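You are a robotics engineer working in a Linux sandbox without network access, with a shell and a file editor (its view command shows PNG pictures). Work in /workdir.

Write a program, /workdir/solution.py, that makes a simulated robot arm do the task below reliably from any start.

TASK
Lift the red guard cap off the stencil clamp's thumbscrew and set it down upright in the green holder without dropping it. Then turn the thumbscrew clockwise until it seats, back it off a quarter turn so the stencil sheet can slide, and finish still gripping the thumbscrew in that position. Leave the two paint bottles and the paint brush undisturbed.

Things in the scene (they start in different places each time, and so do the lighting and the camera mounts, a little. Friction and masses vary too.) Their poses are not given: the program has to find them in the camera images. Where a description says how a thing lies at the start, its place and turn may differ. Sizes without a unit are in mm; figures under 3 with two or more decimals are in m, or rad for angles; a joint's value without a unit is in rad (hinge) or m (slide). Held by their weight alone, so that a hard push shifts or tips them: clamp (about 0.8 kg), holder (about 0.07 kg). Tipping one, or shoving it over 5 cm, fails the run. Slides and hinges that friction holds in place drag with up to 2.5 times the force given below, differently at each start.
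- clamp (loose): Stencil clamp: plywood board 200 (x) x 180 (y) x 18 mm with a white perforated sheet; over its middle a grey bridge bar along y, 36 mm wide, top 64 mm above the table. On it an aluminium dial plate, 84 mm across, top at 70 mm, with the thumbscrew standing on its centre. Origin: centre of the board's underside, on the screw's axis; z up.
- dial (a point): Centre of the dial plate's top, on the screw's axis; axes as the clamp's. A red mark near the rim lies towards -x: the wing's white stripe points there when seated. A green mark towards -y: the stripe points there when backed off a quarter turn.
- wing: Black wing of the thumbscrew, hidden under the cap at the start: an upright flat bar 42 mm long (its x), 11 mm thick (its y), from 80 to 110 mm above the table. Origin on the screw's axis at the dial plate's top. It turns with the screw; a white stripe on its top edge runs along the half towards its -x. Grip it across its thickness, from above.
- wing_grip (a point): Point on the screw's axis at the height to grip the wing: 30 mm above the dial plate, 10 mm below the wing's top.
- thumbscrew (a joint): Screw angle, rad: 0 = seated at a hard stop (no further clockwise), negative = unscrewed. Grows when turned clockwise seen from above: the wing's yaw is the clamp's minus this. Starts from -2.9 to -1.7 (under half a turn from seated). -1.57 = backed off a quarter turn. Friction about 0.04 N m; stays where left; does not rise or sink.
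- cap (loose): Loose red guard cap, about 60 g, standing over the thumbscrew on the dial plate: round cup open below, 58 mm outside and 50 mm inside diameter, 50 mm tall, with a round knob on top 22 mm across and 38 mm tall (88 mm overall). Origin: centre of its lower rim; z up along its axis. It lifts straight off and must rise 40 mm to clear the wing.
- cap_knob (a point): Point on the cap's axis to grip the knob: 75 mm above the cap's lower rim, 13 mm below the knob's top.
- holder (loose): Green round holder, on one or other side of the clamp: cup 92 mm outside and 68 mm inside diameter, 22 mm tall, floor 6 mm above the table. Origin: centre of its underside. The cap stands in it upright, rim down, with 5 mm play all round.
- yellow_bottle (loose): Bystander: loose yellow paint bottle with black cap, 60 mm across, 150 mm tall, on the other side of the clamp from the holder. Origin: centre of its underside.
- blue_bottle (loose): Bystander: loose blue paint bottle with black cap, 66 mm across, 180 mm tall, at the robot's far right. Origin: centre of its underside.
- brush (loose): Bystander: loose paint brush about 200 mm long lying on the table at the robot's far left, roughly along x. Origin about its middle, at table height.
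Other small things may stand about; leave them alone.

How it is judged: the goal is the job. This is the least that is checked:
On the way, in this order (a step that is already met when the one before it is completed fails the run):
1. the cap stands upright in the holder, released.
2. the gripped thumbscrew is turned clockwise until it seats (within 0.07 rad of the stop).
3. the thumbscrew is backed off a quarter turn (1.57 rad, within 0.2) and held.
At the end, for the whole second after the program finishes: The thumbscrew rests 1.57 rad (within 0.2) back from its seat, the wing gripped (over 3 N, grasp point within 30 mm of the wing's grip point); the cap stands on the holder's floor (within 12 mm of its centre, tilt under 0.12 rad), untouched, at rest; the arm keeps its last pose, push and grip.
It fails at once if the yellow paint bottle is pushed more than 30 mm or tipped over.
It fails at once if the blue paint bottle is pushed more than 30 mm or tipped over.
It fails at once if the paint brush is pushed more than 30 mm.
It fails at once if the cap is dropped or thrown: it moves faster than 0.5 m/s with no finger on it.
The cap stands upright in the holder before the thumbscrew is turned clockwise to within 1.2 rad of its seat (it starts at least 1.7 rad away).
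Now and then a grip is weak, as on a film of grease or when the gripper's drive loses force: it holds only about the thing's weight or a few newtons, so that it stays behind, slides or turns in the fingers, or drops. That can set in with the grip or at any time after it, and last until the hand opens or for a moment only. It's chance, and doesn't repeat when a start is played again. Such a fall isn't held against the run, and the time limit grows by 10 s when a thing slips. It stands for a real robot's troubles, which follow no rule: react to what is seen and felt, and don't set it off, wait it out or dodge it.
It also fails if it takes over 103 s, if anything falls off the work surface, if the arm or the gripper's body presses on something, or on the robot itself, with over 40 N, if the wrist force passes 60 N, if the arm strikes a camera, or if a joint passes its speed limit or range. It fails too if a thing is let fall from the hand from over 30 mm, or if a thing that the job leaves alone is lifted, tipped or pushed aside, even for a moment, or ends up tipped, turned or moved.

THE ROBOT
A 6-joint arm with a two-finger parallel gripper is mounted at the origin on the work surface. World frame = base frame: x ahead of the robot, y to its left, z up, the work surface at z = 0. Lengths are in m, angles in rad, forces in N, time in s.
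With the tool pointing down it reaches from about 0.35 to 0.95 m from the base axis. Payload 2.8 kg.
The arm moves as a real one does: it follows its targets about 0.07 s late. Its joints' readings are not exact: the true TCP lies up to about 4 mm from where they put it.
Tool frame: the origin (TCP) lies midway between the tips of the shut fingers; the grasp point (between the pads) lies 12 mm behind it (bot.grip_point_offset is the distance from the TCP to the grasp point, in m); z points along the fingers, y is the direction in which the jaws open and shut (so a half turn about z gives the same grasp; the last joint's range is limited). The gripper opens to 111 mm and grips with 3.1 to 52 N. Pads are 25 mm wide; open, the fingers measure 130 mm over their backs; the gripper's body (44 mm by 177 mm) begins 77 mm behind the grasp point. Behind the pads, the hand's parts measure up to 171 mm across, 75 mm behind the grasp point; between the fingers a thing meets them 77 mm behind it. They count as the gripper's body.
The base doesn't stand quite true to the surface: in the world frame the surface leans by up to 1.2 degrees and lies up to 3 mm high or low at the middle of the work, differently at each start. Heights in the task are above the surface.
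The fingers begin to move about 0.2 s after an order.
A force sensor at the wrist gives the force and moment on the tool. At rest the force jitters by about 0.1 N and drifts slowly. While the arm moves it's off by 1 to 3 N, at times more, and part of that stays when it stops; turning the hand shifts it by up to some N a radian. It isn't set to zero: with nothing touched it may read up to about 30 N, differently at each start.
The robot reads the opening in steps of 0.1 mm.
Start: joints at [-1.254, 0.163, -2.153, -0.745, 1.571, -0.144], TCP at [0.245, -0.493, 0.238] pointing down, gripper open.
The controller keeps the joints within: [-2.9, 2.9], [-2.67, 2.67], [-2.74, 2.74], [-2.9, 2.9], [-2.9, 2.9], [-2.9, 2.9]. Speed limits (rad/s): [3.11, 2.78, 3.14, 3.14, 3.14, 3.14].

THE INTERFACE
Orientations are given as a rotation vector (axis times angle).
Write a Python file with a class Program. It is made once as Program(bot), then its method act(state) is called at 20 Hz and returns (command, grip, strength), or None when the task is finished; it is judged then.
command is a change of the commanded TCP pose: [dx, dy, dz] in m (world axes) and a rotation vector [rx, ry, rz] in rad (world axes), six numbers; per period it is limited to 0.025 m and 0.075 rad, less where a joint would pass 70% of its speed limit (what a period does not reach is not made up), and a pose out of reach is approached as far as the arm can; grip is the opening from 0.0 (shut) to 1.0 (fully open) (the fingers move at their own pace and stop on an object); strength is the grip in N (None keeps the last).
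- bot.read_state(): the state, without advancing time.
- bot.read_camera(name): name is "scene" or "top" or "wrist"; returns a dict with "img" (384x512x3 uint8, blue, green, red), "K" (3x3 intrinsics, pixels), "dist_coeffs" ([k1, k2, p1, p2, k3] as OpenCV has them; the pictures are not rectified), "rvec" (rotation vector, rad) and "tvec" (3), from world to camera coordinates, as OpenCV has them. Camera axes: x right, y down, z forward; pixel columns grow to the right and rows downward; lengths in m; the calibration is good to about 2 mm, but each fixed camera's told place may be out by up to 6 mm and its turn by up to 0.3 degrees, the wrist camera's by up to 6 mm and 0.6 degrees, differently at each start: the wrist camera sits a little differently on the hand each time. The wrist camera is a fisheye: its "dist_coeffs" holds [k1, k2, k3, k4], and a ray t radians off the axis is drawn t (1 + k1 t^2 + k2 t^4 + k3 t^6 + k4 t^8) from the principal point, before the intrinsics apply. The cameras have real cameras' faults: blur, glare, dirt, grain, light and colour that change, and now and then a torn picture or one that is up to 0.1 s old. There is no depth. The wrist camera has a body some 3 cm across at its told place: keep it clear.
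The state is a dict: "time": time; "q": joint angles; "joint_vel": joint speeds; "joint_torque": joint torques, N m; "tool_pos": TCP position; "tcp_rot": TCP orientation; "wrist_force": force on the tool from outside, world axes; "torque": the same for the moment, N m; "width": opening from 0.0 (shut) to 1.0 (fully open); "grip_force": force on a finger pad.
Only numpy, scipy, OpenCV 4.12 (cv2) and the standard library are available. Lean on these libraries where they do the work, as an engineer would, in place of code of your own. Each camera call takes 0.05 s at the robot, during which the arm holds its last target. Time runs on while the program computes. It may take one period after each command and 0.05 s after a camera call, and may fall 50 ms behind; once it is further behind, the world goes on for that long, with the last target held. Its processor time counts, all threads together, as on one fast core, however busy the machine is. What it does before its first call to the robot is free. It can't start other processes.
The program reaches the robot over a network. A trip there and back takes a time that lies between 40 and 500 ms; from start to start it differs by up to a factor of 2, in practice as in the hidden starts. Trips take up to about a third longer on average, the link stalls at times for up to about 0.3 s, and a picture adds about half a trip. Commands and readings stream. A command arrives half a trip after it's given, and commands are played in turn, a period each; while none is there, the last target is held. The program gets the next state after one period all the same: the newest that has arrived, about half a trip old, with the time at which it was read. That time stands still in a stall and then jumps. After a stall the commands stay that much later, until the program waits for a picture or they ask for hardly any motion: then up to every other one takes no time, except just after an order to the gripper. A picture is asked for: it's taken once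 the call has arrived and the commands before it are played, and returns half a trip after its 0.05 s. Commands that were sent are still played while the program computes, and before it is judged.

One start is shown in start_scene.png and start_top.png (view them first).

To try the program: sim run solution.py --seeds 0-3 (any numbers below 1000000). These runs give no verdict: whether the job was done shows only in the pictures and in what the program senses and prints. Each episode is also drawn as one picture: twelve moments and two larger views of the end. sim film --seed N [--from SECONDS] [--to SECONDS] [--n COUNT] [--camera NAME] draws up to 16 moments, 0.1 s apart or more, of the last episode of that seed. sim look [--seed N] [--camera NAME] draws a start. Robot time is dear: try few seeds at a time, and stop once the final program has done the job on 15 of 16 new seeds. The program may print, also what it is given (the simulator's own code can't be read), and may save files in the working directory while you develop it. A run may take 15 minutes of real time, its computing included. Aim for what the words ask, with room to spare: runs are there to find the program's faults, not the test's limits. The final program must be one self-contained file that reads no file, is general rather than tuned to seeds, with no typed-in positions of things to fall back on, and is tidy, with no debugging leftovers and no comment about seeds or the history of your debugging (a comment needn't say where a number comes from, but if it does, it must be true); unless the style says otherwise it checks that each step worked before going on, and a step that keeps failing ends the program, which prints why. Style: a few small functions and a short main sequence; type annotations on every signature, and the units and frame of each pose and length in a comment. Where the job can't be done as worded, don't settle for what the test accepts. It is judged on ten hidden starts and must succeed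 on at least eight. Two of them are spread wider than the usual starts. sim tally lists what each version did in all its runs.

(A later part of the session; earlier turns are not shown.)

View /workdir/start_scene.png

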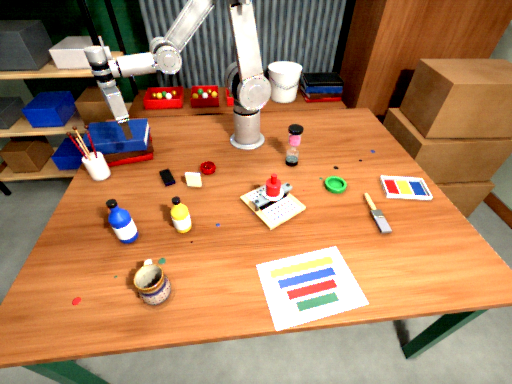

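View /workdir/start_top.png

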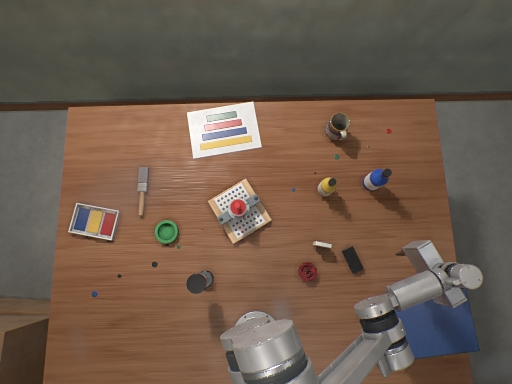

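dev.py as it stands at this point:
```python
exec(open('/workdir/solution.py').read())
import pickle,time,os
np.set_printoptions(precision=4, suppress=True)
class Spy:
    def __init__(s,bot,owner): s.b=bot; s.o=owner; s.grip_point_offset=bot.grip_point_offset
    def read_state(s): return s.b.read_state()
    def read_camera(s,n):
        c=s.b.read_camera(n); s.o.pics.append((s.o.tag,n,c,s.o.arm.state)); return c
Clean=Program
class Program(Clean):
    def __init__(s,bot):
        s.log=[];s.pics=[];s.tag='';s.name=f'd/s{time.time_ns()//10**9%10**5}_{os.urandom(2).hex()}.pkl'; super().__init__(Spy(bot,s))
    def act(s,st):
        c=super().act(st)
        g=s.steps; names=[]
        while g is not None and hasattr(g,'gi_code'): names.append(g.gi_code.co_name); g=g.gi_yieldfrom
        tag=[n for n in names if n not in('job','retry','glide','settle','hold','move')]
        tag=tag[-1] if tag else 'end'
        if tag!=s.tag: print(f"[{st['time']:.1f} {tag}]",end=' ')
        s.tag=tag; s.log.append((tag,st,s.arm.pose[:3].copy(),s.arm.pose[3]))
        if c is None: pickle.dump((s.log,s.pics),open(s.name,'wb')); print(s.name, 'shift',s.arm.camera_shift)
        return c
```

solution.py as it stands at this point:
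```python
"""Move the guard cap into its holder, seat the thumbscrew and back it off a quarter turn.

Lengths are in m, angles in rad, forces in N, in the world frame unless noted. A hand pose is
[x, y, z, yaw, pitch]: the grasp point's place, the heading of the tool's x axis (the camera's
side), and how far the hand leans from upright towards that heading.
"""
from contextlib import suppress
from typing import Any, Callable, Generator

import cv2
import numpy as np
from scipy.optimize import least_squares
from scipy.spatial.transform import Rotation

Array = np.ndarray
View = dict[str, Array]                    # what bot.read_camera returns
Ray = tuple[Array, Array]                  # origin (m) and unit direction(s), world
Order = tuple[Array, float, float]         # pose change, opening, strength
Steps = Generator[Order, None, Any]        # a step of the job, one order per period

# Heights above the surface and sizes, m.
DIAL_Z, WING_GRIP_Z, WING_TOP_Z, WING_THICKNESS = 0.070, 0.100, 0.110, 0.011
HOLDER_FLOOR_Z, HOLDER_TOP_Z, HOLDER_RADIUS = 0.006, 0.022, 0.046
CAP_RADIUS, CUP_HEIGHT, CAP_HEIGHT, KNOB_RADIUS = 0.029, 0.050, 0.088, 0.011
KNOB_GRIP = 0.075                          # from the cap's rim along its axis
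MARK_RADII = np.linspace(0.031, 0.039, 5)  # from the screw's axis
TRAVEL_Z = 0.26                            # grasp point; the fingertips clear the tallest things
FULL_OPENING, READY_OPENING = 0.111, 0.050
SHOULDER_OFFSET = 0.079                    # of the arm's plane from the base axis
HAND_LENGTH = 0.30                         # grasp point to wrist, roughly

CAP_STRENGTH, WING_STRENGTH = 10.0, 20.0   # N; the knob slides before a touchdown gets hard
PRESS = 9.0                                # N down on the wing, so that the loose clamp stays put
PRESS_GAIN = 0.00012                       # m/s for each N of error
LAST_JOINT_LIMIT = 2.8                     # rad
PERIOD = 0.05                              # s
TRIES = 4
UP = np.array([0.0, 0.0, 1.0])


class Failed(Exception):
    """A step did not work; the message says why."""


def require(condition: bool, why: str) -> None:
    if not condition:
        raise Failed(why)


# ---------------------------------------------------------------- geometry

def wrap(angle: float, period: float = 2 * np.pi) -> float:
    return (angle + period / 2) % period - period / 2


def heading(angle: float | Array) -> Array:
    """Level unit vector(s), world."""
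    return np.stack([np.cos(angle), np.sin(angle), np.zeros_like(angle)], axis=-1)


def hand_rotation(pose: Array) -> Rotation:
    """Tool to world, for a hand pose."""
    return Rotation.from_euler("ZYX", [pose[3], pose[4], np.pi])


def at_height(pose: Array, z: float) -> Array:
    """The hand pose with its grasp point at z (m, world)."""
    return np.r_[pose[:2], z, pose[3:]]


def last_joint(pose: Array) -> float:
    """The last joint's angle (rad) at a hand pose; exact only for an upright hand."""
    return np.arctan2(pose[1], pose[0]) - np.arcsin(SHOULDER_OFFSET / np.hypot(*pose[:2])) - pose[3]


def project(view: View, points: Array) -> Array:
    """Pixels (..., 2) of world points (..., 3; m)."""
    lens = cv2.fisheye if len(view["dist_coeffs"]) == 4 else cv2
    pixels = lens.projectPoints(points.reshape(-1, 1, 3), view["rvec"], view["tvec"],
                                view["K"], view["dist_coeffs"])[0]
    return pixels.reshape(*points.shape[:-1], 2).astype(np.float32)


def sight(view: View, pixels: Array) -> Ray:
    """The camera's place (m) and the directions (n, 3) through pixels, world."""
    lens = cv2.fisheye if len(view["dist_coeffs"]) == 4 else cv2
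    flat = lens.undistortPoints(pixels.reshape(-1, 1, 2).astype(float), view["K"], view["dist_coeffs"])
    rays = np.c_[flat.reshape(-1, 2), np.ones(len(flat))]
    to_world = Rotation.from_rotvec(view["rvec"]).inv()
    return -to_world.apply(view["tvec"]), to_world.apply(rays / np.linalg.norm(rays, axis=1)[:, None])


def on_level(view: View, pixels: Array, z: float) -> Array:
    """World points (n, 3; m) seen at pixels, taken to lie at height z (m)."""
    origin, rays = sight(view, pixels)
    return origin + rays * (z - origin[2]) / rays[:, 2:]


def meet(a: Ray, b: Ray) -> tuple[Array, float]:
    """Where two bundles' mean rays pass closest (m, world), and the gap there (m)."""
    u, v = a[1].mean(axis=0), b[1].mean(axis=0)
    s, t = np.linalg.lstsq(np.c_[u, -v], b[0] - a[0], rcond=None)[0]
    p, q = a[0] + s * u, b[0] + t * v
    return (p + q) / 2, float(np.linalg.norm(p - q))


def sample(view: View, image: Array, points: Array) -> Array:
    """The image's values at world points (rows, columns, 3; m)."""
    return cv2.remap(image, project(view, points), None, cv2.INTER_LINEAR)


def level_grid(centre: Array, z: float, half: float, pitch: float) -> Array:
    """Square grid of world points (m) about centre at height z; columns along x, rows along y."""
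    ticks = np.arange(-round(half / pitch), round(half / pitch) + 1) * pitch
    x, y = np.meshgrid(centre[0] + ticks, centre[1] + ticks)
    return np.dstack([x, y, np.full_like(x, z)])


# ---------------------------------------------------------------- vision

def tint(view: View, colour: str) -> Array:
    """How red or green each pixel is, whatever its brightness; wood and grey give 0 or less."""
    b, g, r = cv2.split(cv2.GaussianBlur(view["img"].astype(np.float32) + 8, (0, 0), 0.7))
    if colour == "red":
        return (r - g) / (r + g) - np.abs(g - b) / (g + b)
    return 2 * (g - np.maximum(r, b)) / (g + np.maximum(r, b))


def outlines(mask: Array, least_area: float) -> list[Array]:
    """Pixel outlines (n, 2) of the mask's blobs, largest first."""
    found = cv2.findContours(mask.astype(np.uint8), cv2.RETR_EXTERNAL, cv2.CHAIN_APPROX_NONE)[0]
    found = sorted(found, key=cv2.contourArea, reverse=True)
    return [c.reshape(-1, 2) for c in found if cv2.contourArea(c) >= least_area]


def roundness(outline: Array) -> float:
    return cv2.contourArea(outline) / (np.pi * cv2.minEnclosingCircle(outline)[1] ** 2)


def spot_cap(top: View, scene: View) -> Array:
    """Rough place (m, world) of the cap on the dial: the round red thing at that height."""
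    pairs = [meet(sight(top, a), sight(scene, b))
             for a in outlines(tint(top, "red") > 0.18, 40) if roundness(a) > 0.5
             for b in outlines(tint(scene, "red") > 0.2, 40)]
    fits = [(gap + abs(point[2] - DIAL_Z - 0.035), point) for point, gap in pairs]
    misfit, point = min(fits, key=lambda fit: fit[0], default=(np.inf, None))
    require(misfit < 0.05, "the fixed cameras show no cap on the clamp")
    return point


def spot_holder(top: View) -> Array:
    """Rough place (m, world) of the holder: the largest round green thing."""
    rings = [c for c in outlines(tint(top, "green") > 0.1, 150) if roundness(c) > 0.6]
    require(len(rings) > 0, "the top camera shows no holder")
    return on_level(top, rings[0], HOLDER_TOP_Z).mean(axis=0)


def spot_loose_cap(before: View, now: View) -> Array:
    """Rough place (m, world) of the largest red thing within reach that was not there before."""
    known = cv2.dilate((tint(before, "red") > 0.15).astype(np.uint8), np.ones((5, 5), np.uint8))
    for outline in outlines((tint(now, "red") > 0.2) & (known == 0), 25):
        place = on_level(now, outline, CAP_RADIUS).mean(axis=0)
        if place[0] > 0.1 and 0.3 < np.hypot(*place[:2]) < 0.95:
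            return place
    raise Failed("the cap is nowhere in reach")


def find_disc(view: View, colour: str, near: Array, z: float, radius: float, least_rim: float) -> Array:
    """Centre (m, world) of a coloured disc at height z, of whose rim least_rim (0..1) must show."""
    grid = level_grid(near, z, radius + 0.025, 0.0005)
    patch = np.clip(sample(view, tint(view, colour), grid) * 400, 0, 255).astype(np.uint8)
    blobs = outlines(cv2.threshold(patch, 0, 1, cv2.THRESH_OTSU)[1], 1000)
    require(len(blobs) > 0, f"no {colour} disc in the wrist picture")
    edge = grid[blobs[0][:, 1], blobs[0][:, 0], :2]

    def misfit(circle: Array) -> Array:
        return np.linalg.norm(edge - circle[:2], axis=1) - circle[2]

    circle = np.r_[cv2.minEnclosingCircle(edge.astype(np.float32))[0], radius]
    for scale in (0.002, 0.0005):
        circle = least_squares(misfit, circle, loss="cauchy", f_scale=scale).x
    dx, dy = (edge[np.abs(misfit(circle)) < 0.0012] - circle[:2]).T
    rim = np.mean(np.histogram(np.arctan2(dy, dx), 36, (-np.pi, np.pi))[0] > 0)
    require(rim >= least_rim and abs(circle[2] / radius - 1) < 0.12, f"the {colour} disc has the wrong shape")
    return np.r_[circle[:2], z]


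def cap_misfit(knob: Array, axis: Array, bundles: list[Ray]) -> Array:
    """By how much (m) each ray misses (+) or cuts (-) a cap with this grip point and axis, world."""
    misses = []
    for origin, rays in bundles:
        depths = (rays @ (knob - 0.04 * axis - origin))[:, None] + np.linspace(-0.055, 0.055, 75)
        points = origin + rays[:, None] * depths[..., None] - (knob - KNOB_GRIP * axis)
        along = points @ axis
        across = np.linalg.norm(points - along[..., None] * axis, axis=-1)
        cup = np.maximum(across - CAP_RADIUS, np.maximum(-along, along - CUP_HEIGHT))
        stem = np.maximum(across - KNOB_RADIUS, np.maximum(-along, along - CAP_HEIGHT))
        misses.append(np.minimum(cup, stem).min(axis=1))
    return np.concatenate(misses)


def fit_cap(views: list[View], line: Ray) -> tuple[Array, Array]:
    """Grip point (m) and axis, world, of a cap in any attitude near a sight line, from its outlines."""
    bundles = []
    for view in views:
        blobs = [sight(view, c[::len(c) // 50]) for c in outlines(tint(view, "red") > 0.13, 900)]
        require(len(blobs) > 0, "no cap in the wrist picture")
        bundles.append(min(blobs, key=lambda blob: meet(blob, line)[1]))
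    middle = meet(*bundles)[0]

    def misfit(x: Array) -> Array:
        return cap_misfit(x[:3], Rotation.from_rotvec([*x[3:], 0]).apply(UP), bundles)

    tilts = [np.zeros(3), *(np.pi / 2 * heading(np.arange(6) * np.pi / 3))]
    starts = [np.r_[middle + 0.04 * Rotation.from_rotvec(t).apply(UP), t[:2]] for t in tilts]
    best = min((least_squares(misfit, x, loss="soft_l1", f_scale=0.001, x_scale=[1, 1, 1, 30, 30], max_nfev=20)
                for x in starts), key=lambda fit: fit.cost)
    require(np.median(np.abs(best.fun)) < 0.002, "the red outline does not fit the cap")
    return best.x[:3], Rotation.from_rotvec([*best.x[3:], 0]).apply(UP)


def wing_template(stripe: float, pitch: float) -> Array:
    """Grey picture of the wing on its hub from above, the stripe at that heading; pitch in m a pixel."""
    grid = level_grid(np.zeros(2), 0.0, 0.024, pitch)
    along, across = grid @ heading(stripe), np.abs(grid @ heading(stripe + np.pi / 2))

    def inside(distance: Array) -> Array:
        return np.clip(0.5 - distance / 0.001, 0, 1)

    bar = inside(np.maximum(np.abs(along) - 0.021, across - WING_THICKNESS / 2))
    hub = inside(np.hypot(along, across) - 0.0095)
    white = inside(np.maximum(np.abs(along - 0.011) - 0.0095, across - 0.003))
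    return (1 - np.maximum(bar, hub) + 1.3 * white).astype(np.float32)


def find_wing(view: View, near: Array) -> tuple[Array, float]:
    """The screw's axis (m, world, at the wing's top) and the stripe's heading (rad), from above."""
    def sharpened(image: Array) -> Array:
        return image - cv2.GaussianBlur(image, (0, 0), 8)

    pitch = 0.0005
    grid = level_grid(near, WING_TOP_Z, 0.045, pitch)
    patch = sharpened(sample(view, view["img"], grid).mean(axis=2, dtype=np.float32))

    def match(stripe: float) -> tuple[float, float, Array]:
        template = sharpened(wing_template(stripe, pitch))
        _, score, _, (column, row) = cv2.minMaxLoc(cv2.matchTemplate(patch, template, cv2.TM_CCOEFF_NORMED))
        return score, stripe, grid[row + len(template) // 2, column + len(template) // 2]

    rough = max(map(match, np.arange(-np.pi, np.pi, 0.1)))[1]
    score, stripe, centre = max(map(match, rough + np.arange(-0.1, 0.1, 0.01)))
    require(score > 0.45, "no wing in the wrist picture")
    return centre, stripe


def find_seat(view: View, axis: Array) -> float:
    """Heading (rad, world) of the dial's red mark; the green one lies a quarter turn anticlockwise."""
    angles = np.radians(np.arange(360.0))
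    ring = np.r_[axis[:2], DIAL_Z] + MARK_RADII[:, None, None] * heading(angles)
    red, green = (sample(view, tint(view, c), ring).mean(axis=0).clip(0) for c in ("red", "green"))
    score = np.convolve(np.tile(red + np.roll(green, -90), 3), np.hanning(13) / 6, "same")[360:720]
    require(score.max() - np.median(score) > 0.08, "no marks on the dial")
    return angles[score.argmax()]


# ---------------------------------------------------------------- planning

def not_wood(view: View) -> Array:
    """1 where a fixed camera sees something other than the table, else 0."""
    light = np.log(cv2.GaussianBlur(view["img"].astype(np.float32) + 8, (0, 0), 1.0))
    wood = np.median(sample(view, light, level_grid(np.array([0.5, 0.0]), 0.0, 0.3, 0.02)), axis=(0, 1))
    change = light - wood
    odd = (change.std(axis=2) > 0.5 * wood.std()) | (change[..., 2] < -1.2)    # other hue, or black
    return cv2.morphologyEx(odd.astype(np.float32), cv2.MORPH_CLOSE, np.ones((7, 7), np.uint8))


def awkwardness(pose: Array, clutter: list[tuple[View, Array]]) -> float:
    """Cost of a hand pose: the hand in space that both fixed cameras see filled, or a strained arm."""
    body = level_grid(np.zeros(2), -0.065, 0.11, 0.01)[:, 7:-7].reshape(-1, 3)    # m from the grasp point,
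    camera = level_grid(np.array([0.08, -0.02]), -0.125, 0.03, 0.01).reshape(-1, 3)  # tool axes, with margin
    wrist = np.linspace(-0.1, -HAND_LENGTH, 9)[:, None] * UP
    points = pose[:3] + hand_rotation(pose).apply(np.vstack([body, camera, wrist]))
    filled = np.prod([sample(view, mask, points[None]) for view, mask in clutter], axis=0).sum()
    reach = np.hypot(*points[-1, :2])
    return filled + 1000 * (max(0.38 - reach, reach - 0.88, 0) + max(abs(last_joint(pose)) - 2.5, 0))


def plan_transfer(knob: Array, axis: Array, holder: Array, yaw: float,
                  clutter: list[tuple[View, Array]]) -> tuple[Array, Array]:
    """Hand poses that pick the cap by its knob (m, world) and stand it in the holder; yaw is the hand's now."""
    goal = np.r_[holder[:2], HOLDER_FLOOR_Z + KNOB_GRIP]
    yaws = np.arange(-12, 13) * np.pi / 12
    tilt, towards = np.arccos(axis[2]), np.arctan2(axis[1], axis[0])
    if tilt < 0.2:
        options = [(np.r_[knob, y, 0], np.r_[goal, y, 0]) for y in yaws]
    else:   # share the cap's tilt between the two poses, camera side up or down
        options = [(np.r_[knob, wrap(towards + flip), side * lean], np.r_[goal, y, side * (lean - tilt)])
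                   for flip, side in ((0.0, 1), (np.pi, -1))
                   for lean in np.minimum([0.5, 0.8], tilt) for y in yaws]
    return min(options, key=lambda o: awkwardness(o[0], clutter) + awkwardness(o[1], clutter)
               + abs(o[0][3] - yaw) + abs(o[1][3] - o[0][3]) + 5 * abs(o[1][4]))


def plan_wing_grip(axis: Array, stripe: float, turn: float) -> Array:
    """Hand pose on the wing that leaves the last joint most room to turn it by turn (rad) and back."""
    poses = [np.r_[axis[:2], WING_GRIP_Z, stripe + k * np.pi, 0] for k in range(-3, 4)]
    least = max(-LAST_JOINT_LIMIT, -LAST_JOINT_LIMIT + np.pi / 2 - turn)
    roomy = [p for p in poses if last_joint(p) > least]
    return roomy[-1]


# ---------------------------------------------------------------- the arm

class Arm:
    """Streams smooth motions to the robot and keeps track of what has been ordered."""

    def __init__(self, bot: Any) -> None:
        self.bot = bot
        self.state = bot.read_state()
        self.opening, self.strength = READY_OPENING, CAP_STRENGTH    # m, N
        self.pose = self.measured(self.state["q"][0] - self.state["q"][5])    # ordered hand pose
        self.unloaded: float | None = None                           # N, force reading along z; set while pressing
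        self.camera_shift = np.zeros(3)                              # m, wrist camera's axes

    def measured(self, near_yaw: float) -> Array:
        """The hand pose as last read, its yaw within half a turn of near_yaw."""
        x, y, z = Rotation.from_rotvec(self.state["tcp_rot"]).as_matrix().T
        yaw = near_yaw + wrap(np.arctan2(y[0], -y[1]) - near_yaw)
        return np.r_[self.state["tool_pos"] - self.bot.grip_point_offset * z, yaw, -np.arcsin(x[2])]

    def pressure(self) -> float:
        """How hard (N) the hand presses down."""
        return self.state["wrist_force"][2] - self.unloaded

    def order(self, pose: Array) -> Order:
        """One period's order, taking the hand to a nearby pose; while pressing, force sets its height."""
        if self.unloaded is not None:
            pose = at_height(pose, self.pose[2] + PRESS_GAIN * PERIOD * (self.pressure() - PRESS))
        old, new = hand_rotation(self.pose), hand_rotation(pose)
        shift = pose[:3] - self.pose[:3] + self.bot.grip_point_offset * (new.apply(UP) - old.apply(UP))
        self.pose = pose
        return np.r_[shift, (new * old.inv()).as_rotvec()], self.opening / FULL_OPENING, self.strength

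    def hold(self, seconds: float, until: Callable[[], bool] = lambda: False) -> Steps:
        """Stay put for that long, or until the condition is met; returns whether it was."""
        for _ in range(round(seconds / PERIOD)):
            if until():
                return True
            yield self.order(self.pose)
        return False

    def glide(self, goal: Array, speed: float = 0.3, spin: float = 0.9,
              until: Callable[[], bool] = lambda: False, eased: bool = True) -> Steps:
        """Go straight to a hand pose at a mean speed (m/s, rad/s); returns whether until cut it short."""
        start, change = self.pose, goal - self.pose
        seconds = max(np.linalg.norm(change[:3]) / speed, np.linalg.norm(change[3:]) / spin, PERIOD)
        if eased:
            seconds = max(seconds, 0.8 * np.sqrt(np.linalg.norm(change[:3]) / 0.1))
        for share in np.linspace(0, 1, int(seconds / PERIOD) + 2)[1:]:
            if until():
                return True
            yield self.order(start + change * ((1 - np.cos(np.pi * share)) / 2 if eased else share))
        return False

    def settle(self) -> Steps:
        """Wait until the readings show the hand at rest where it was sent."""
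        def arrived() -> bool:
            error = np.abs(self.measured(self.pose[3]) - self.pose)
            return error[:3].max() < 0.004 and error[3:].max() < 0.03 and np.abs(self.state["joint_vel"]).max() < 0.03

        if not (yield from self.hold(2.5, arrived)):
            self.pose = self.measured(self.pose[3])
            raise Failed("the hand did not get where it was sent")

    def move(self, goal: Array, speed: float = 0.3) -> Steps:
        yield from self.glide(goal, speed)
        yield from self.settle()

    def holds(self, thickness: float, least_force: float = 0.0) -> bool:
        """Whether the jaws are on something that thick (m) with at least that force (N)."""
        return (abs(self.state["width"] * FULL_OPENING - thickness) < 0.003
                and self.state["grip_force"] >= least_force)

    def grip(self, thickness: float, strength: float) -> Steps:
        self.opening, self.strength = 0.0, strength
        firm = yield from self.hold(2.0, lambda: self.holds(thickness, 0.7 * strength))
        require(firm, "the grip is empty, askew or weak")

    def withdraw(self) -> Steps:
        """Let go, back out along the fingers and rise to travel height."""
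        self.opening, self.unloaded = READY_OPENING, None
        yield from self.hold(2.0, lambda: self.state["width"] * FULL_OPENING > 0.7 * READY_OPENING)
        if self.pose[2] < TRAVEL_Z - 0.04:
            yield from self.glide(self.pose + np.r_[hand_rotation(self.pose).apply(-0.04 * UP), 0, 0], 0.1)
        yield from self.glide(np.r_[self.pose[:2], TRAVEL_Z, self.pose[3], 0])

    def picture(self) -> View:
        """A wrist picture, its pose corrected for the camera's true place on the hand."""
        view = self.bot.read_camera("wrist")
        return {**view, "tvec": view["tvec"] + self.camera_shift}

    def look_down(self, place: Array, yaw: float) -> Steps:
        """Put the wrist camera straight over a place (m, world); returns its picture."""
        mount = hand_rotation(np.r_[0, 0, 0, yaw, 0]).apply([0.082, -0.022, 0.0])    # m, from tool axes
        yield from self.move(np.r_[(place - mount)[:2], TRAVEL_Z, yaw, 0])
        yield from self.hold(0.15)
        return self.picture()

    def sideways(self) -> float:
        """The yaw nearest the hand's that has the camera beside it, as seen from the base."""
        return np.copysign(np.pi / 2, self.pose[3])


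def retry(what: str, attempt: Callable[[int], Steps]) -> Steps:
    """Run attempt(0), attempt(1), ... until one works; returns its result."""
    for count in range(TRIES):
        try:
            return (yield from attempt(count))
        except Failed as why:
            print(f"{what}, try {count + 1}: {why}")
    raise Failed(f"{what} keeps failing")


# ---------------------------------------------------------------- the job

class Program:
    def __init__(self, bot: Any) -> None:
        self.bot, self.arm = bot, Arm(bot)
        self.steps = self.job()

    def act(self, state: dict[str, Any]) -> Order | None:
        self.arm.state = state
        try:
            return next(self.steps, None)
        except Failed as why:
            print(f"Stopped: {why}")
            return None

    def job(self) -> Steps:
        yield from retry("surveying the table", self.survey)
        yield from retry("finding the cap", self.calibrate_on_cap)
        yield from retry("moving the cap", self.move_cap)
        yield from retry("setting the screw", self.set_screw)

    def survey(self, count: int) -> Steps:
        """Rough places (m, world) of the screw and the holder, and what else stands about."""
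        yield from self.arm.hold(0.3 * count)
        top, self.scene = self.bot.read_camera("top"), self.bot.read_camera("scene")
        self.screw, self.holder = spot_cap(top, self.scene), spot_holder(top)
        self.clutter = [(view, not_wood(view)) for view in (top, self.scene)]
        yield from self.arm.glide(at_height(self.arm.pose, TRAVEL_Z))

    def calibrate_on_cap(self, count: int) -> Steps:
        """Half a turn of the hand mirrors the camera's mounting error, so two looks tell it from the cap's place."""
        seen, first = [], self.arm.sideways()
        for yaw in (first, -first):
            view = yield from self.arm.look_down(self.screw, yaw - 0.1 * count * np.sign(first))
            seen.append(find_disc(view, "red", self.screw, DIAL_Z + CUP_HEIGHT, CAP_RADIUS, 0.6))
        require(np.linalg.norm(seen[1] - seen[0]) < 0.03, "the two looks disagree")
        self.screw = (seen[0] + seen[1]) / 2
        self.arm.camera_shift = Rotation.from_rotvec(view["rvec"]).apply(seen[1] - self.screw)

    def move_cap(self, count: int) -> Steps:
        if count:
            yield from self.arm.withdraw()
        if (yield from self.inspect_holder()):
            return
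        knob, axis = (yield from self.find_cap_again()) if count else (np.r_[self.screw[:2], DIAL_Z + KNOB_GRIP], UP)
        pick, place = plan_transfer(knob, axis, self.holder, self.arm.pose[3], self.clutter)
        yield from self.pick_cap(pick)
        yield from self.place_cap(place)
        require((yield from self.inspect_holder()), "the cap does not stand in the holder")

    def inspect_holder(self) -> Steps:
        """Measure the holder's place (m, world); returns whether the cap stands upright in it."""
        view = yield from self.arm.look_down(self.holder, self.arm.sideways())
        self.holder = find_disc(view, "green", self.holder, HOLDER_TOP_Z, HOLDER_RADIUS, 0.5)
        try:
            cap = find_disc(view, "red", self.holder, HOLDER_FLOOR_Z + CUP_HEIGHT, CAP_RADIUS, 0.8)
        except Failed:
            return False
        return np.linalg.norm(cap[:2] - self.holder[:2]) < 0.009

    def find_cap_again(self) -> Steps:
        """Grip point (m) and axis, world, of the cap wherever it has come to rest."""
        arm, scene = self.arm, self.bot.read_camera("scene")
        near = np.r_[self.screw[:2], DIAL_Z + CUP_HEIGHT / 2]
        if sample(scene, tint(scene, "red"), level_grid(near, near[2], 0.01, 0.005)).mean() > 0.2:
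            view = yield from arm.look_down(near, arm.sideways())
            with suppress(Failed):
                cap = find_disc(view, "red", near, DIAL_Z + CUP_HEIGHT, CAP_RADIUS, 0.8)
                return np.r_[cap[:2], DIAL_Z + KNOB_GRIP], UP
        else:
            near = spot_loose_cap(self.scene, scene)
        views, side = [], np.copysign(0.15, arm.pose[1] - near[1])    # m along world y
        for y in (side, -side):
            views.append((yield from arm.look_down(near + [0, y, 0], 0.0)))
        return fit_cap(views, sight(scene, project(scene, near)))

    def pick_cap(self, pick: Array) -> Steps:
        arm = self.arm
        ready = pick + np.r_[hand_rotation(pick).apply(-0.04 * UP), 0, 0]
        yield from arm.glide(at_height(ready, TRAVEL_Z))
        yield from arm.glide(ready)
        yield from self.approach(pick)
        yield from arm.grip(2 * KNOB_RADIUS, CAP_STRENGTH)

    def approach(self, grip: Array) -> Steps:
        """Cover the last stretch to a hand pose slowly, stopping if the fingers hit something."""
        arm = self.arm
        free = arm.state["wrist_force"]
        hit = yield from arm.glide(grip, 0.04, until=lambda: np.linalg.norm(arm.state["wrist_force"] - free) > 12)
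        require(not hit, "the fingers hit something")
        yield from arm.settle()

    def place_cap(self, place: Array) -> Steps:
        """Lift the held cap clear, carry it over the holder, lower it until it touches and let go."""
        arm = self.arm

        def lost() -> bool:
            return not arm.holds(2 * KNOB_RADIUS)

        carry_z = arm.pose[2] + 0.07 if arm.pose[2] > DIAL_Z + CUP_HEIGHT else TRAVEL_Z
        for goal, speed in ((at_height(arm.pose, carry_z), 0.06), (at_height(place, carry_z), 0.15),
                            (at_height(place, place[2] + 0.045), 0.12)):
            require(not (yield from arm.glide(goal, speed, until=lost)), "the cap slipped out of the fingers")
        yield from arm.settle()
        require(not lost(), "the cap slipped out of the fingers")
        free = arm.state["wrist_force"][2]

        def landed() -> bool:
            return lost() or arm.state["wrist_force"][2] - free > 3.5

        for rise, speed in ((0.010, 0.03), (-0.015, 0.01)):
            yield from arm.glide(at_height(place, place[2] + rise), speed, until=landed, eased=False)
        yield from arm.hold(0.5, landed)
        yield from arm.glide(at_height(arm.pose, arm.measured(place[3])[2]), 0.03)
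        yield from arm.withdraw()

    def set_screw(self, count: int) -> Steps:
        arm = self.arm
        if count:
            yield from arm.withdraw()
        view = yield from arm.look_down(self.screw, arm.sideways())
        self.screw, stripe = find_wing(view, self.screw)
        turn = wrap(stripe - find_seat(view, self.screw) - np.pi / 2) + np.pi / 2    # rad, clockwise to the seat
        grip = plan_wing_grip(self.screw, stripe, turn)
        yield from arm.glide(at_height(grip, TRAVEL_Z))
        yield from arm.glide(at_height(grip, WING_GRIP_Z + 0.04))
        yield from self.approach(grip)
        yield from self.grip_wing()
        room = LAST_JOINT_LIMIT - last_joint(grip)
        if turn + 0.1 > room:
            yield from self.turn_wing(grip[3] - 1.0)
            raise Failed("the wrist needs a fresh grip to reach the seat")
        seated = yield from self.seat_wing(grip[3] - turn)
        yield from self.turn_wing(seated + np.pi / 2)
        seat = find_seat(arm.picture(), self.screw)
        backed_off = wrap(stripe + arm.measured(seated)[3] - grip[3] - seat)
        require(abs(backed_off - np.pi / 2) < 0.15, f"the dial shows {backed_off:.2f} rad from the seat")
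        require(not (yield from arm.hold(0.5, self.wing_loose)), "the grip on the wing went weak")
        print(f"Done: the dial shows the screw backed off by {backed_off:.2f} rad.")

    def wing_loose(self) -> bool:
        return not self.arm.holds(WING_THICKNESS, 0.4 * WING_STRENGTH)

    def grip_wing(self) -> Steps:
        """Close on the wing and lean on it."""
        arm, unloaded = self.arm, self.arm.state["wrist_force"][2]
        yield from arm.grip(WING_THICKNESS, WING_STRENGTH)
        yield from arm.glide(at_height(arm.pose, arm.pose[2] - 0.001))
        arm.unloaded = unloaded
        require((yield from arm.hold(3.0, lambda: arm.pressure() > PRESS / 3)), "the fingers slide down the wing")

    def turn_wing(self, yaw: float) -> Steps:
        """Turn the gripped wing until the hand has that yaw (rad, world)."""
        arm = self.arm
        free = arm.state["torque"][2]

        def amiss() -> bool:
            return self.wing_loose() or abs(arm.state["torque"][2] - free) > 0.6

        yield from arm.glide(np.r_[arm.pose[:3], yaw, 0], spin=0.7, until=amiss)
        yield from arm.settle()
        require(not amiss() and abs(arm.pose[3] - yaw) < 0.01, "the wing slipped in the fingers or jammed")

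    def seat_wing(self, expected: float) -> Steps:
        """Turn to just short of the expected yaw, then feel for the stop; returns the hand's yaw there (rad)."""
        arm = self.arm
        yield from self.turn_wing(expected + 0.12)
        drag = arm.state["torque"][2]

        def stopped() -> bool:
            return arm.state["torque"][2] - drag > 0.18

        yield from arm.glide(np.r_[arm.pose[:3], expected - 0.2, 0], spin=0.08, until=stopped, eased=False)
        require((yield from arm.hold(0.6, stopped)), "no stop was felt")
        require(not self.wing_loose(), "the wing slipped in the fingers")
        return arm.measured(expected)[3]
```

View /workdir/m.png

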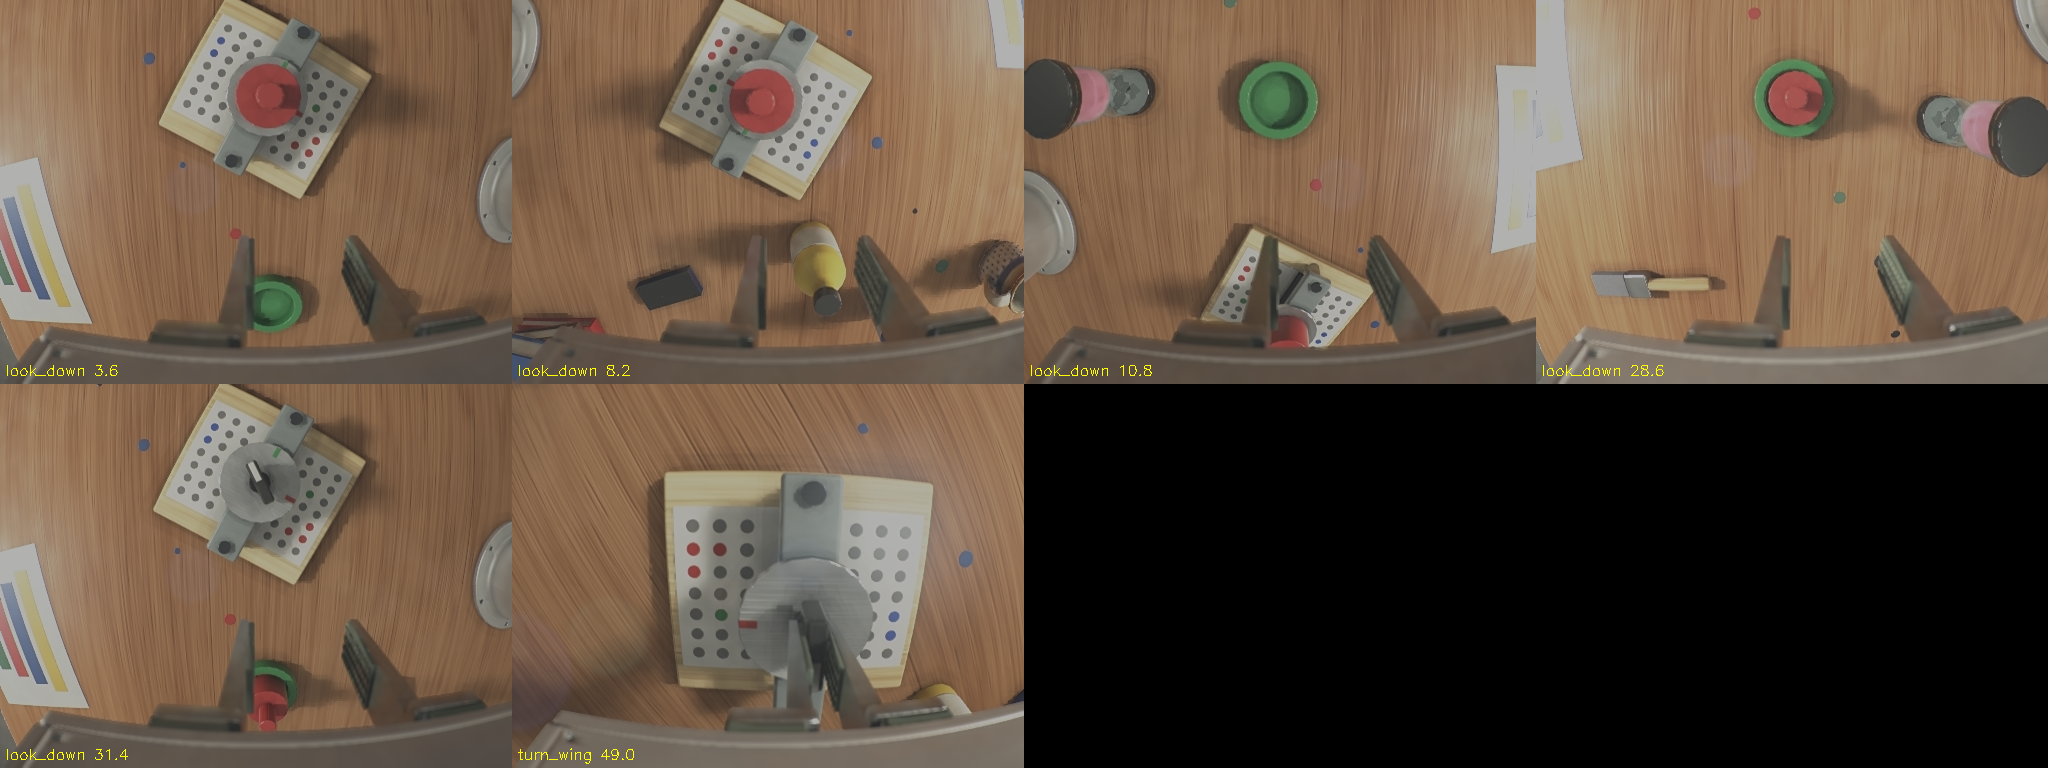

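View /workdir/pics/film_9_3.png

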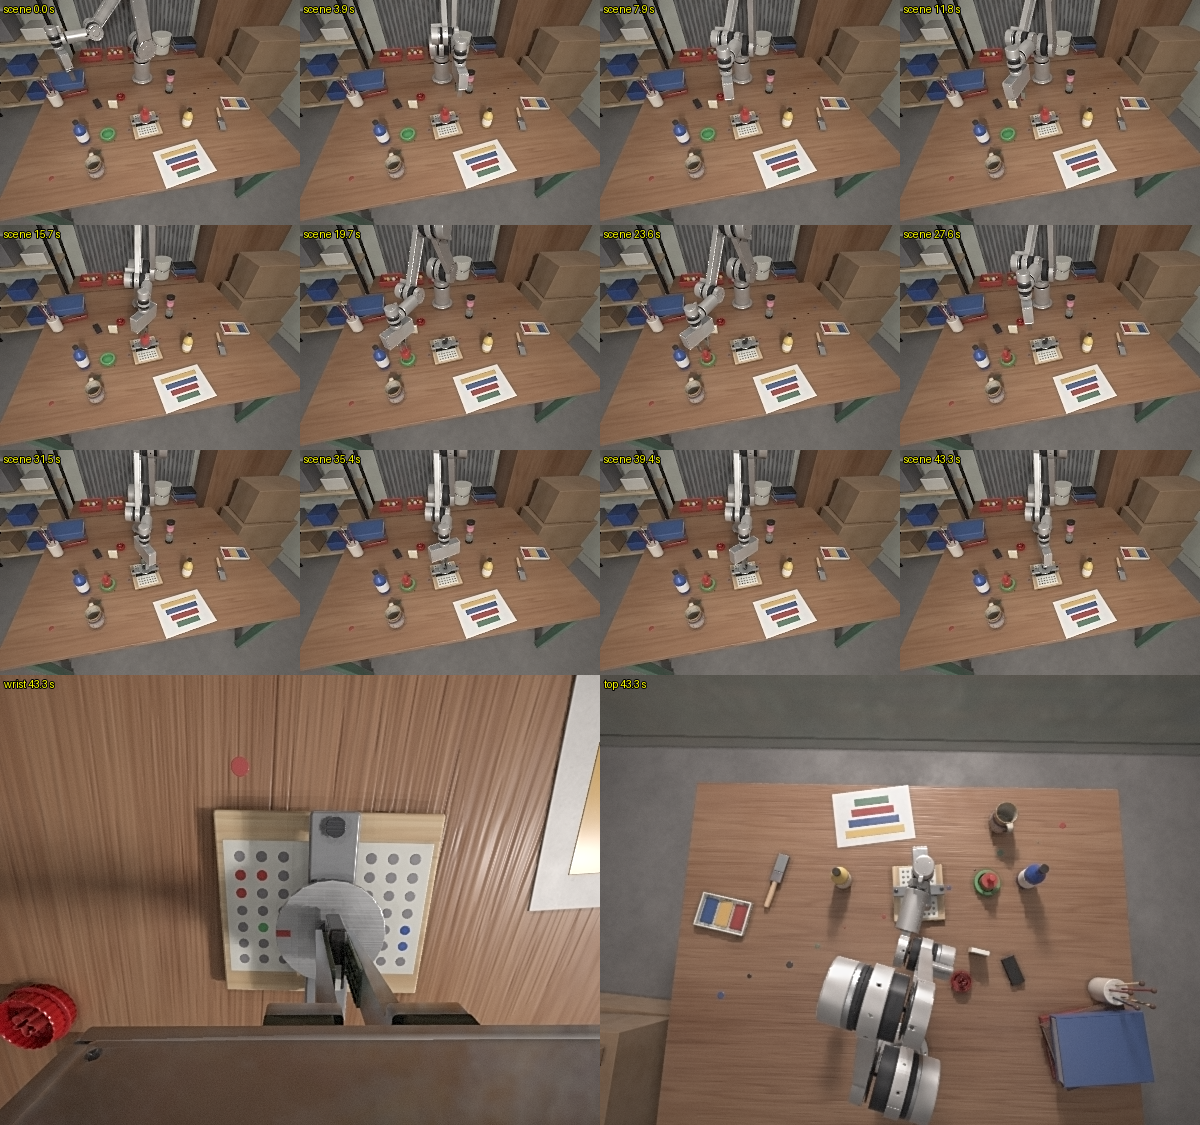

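```bash
cd /workdir; python3 - <<'E'
s=open('solution.py').read()
s=s.replace("self.turn_wing(expected + 0.12)","self.turn_wing(expected + 0.08)").replace("expected - 0.2, 0], spin=0.08","expected - 0.15, 0], spin=0.05").replace("- drag > 0.18","- drag > 0.15")
s=s.replace('''"no stop was felt")
''','''"no stop was felt")
        yield from arm.hold(0.5)
''')
open('solution.py','w').write(s)
E
sim run dev.py --seeds 10-17
```

```text
seed 10: ran (59.55 s, 0.17 s of it while the program computed)
  peaks (forces smoothed over 0.04 s; joint_speed as a share of its limit): {'wrist_N': 19.55, 'joint_speed': 0.59}
  printed:
    [0.0 survey] [0.9 look_down] [10.5 pick_cap] [13.7 approach] [15.2 grip] [15.9 place_cap] [22.9 withdraw] [25.0 look_down] [29.4 set_screw] [34.7 approach] [36.1 grip] [36.9 grip_wing] [37.0 turn_wing] setting the screw, try 1: the wing slipped in the fingers or jammed
    [39.8 withdraw] [41.9 look_down] [44.1 set_screw] [47.2 approach] [48.7 grip] [49.6 grip_wing] [50.5 turn_wing] [51.7 seat_wing] [54.5 turn_wing] [57.1 set_screw] Done: the dial shows the screw backed off by 1.56 rad.
    [58.0 end] d/s20943_6902.pkl shift [-0.004   0.0031  0.0009]
seed 11: ran (6.38 s)
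  peaks (forces smoothed over 0.04 s; joint_speed as a share of its limit): {'wrist_N': 0.02, 'joint_speed': 0.0}
  printed:
    surveying the table, try 1: the fixed cameras show no cap on the clamp
    [0.0 survey] surveying the table, try 2: the fixed cameras show no cap on the clamp
    surveying the table, try 3: the fixed cameras show no cap on the clamp
    surveying the table, try 4: the fixed cameras show no cap on the clamp
    Stopped: surveying the table keeps failing
    [4.1 end] d/s20943_709d.pkl shift [0. 0. 0.]
seed 12: ran (96.74 s, 0.33 s of it while the program computed)
  peaks (forces smoothed over 0.04 s; joint_speed as a share of its limit): {'wrist_N': 21.71, 'joint_speed': 0.58}
  printed:
    [0.0 survey] [1.2 look_down] [11.3 pick_cap] [14.7 approach] [16.2 grip] [17.1 place_cap] [24.3 withdraw] [26.6 look_down] [31.7 set_screw] [37.7 approach] [39.3 grip] [40.2 grip_wing] [41.1 turn_wing] setting the screw, try 1: the wing slipped in the fingers or jammed
    [45.6 withdraw] [47.9 look_down] [50.1 set_screw] [53.1 approach] [54.6 grip] [55.6 grip_wing] [56.5 turn_wing] [56.7 seat_wing] [59.6 turn_wing] setting the screw, try 2: the wing slipped in the fingers or jammed
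    [61.0 withdraw] [63.2 look_down] [65.6 set_screw] [68.8 approach] [70.4 grip] [71.3 grip_wing] [72.3 turn_wing] [73.5 seat_wing] [76.2 turn_wing] setting the screw, try 3: the wing slipped in the fingers or jammed
    [78.0 withdraw] [80.3 look_down] [82.5 set_screw] [85.5 approach] [87.1 grip] [88.0 grip_wing] [89.0 turn_wing] [90.5 seat_wing] [93.5 turn_wing] setting the screw, try 4: the wing slipped in the fingers or jammed
    Stopped: setting the screw keeps failing
    [95.1 end] d/s20943_80a0.pkl shift [-0.0002 -0.0019 -0.0006]
seed 13: ran (83.07 s, 0.33 s of it while the program computed)
  peaks (forces smoothed over 0.04 s; joint_speed as a share of its limit): {'wrist_N': 18.91, 'joint_speed': 0.5}
  printed:
    [0.0 survey] [1.0 look_down] [10.9 pick_cap] [14.7 approach] [16.2 grip] [17.0 place_cap] [24.1 withdraw] [26.5 look_down] [30.4 set_screw] [35.5 approach] [37.0 grip] [37.9 grip_wing] [38.0 turn_wing] setting the screw, try 1: the wing slipped in the fingers or jammed
    [40.4 withdraw] [42.6 look_down] [44.4 set_screw] [47.1 approach] [48.5 grip] [49.3 grip_wing] [50.2 turn_wing] setting the screw, try 2: the wing slipped in the fingers or jammed
    [53.4 withdraw] [55.6 look_down] [56.9 set_screw] [59.1 approach] [60.5 grip] [61.3 grip_wing] [62.2 turn_wing] [62.3 seat_wing] [64.8 turn_wing] setting the screw, try 3: the wing slipped in the fingers or jammed
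    [66.5 withdraw] [68.7 look_down] [70.3 set_screw] [72.6 approach] [74.0 grip] [74.8 grip_wing] [75.8 turn_wing] [77.0 seat_wing] [79.9 turn_wing] setting the screw, try 4: the wing slipped in the fingers or jammed
    Stopped: setting the screw keeps failing
    [81.5 end] d/s20943_07ae.pkl shift [ 0.0047 -0.001  -0.0003]
seed 14: ran (67.1 s, 0.17 s of it while the program computed)
  peaks (forces smoothed over 0.04 s; joint_speed as a share of its limit): {'wrist_N': 29.18, 'joint_speed': 0.62}
  printed:
    [0.0 survey] [1.0 look_down] [10.4 pick_cap] [13.1 approach] [14.5 grip] [15.3 place_cap] [22.5 withdraw] [24.8 look_down] [29.4 set_screw] [33.2 approach] [34.7 grip] [35.6 grip_wing] [36.4 turn_wing] [39.8 seat_wing] [42.9 turn_wing] setting the screw, try 1: the wing slipped in the fingers or jammed
    [45.0 withdraw] [47.2 look_down] [48.5 set_screw] [53.6 approach] [55.1 grip] [56.0 grip_wing] [57.0 turn_wing] [59.1 seat_wing] [62.0 turn_wing] [64.6 set_screw] Done: the dial shows the screw backed off by 1.46 rad.
    [65.5 end] d/s20950_b5b3.pkl shift [0.0016 0.0019 0.0006]
seed 15: ran (57.43 s, 0.08 s of it while the program computed)
  peaks (forces smoothed over 0.04 s; joint_speed as a share of its limit): {'wrist_N': 20.52, 'joint_speed': 0.49}
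  printed:
    [0.0 survey] [0.9 look_down] [10.7 pick_cap] [13.6 approach] [15.0 grip] [15.7 place_cap] moving the cap, try 1: the cap slipped out of the fingers
    [16.5 withdraw] [18.3 look_down] [23.0 pick_cap] [25.8 approach] [27.3 grip] [28.0 place_cap] [34.6 withdraw] [37.0 look_down] [41.8 set_screw] [43.8 approach] [45.2 grip] [46.0 grip_wing] [46.9 turn_wing] [49.9 seat_wing] [52.4 turn_wing] [55.0 set_screw] Done: the dial shows the screw backed off by 1.55 rad.
    [55.9 end] d/s20985_2f76.pkl shift [-0.0052  0.0004  0.0001]
seed 16: ran (49.2 s, 0.08 s of it while the program computed)
  peaks (forces smoothed over 0.04 s; joint_speed as a share of its limit): {'wrist_N': 21.46, 'joint_speed': 0.49}
  printed:
    [0.0 survey] [1.2 look_down] [11.3 pick_cap] [13.7 approach] [15.2 grip] [16.0 place_cap] [23.6 withdraw] [25.8 look_down] [30.2 set_screw] [32.8 approach] [34.2 grip] [35.2 grip_wing] [36.1 turn_wing] [40.4 seat_wing] [43.6 turn_wing] [46.5 set_screw] Done: the dial shows the screw backed off by 1.45 rad.
    [47.5 end] d/s20995_def6.pkl shift [0.0004 0.0033 0.001 ]
seed 17: ran (44.03 s, 0.08 s of it while the program computed)
  peaks (forces smoothed over 0.04 s; joint_speed as a share of its limit): {'wrist_N': 19.98, 'joint_speed': 0.48}
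  printed:
    [0.0 survey] [1.0 look_down] [10.5 pick_cap] [13.0 approach] [14.4 grip] [15.1 place_cap] [22.5 withdraw] [24.7 look_down] [28.1 set_screw] [30.2 approach] [31.7 grip] [32.6 grip_wing] [33.5 turn_wing] [36.3 seat_wing] [38.9 turn_wing] [41.6 set_screw] Done: the dial shows the screw backed off by 1.47 rad.
    [42.5 end] d/s20998_82d3.pkl shift [ 0.001  -0.0038 -0.0011]
seed 10 drawn, picture: /workdir/pics/film_17_10.png
seed 11 drawn, picture: /workdir/pics/film_17_11.png
seed 12 drawn, picture: /workdir/pics/film_17_12.png
seed 13 drawn, picture: /workdir/pics/film_17_13.png
seed 14 drawn, picture: /workdir/pics/film_17_14.png
seed 15 drawn, picture: /workdir/pics/film_17_15.png
seed 16 drawn, picture: /workdir/pics/film_17_16.png
seed 17 drawn, picture: /workdir/pics/film_17_17.png
8 run
```

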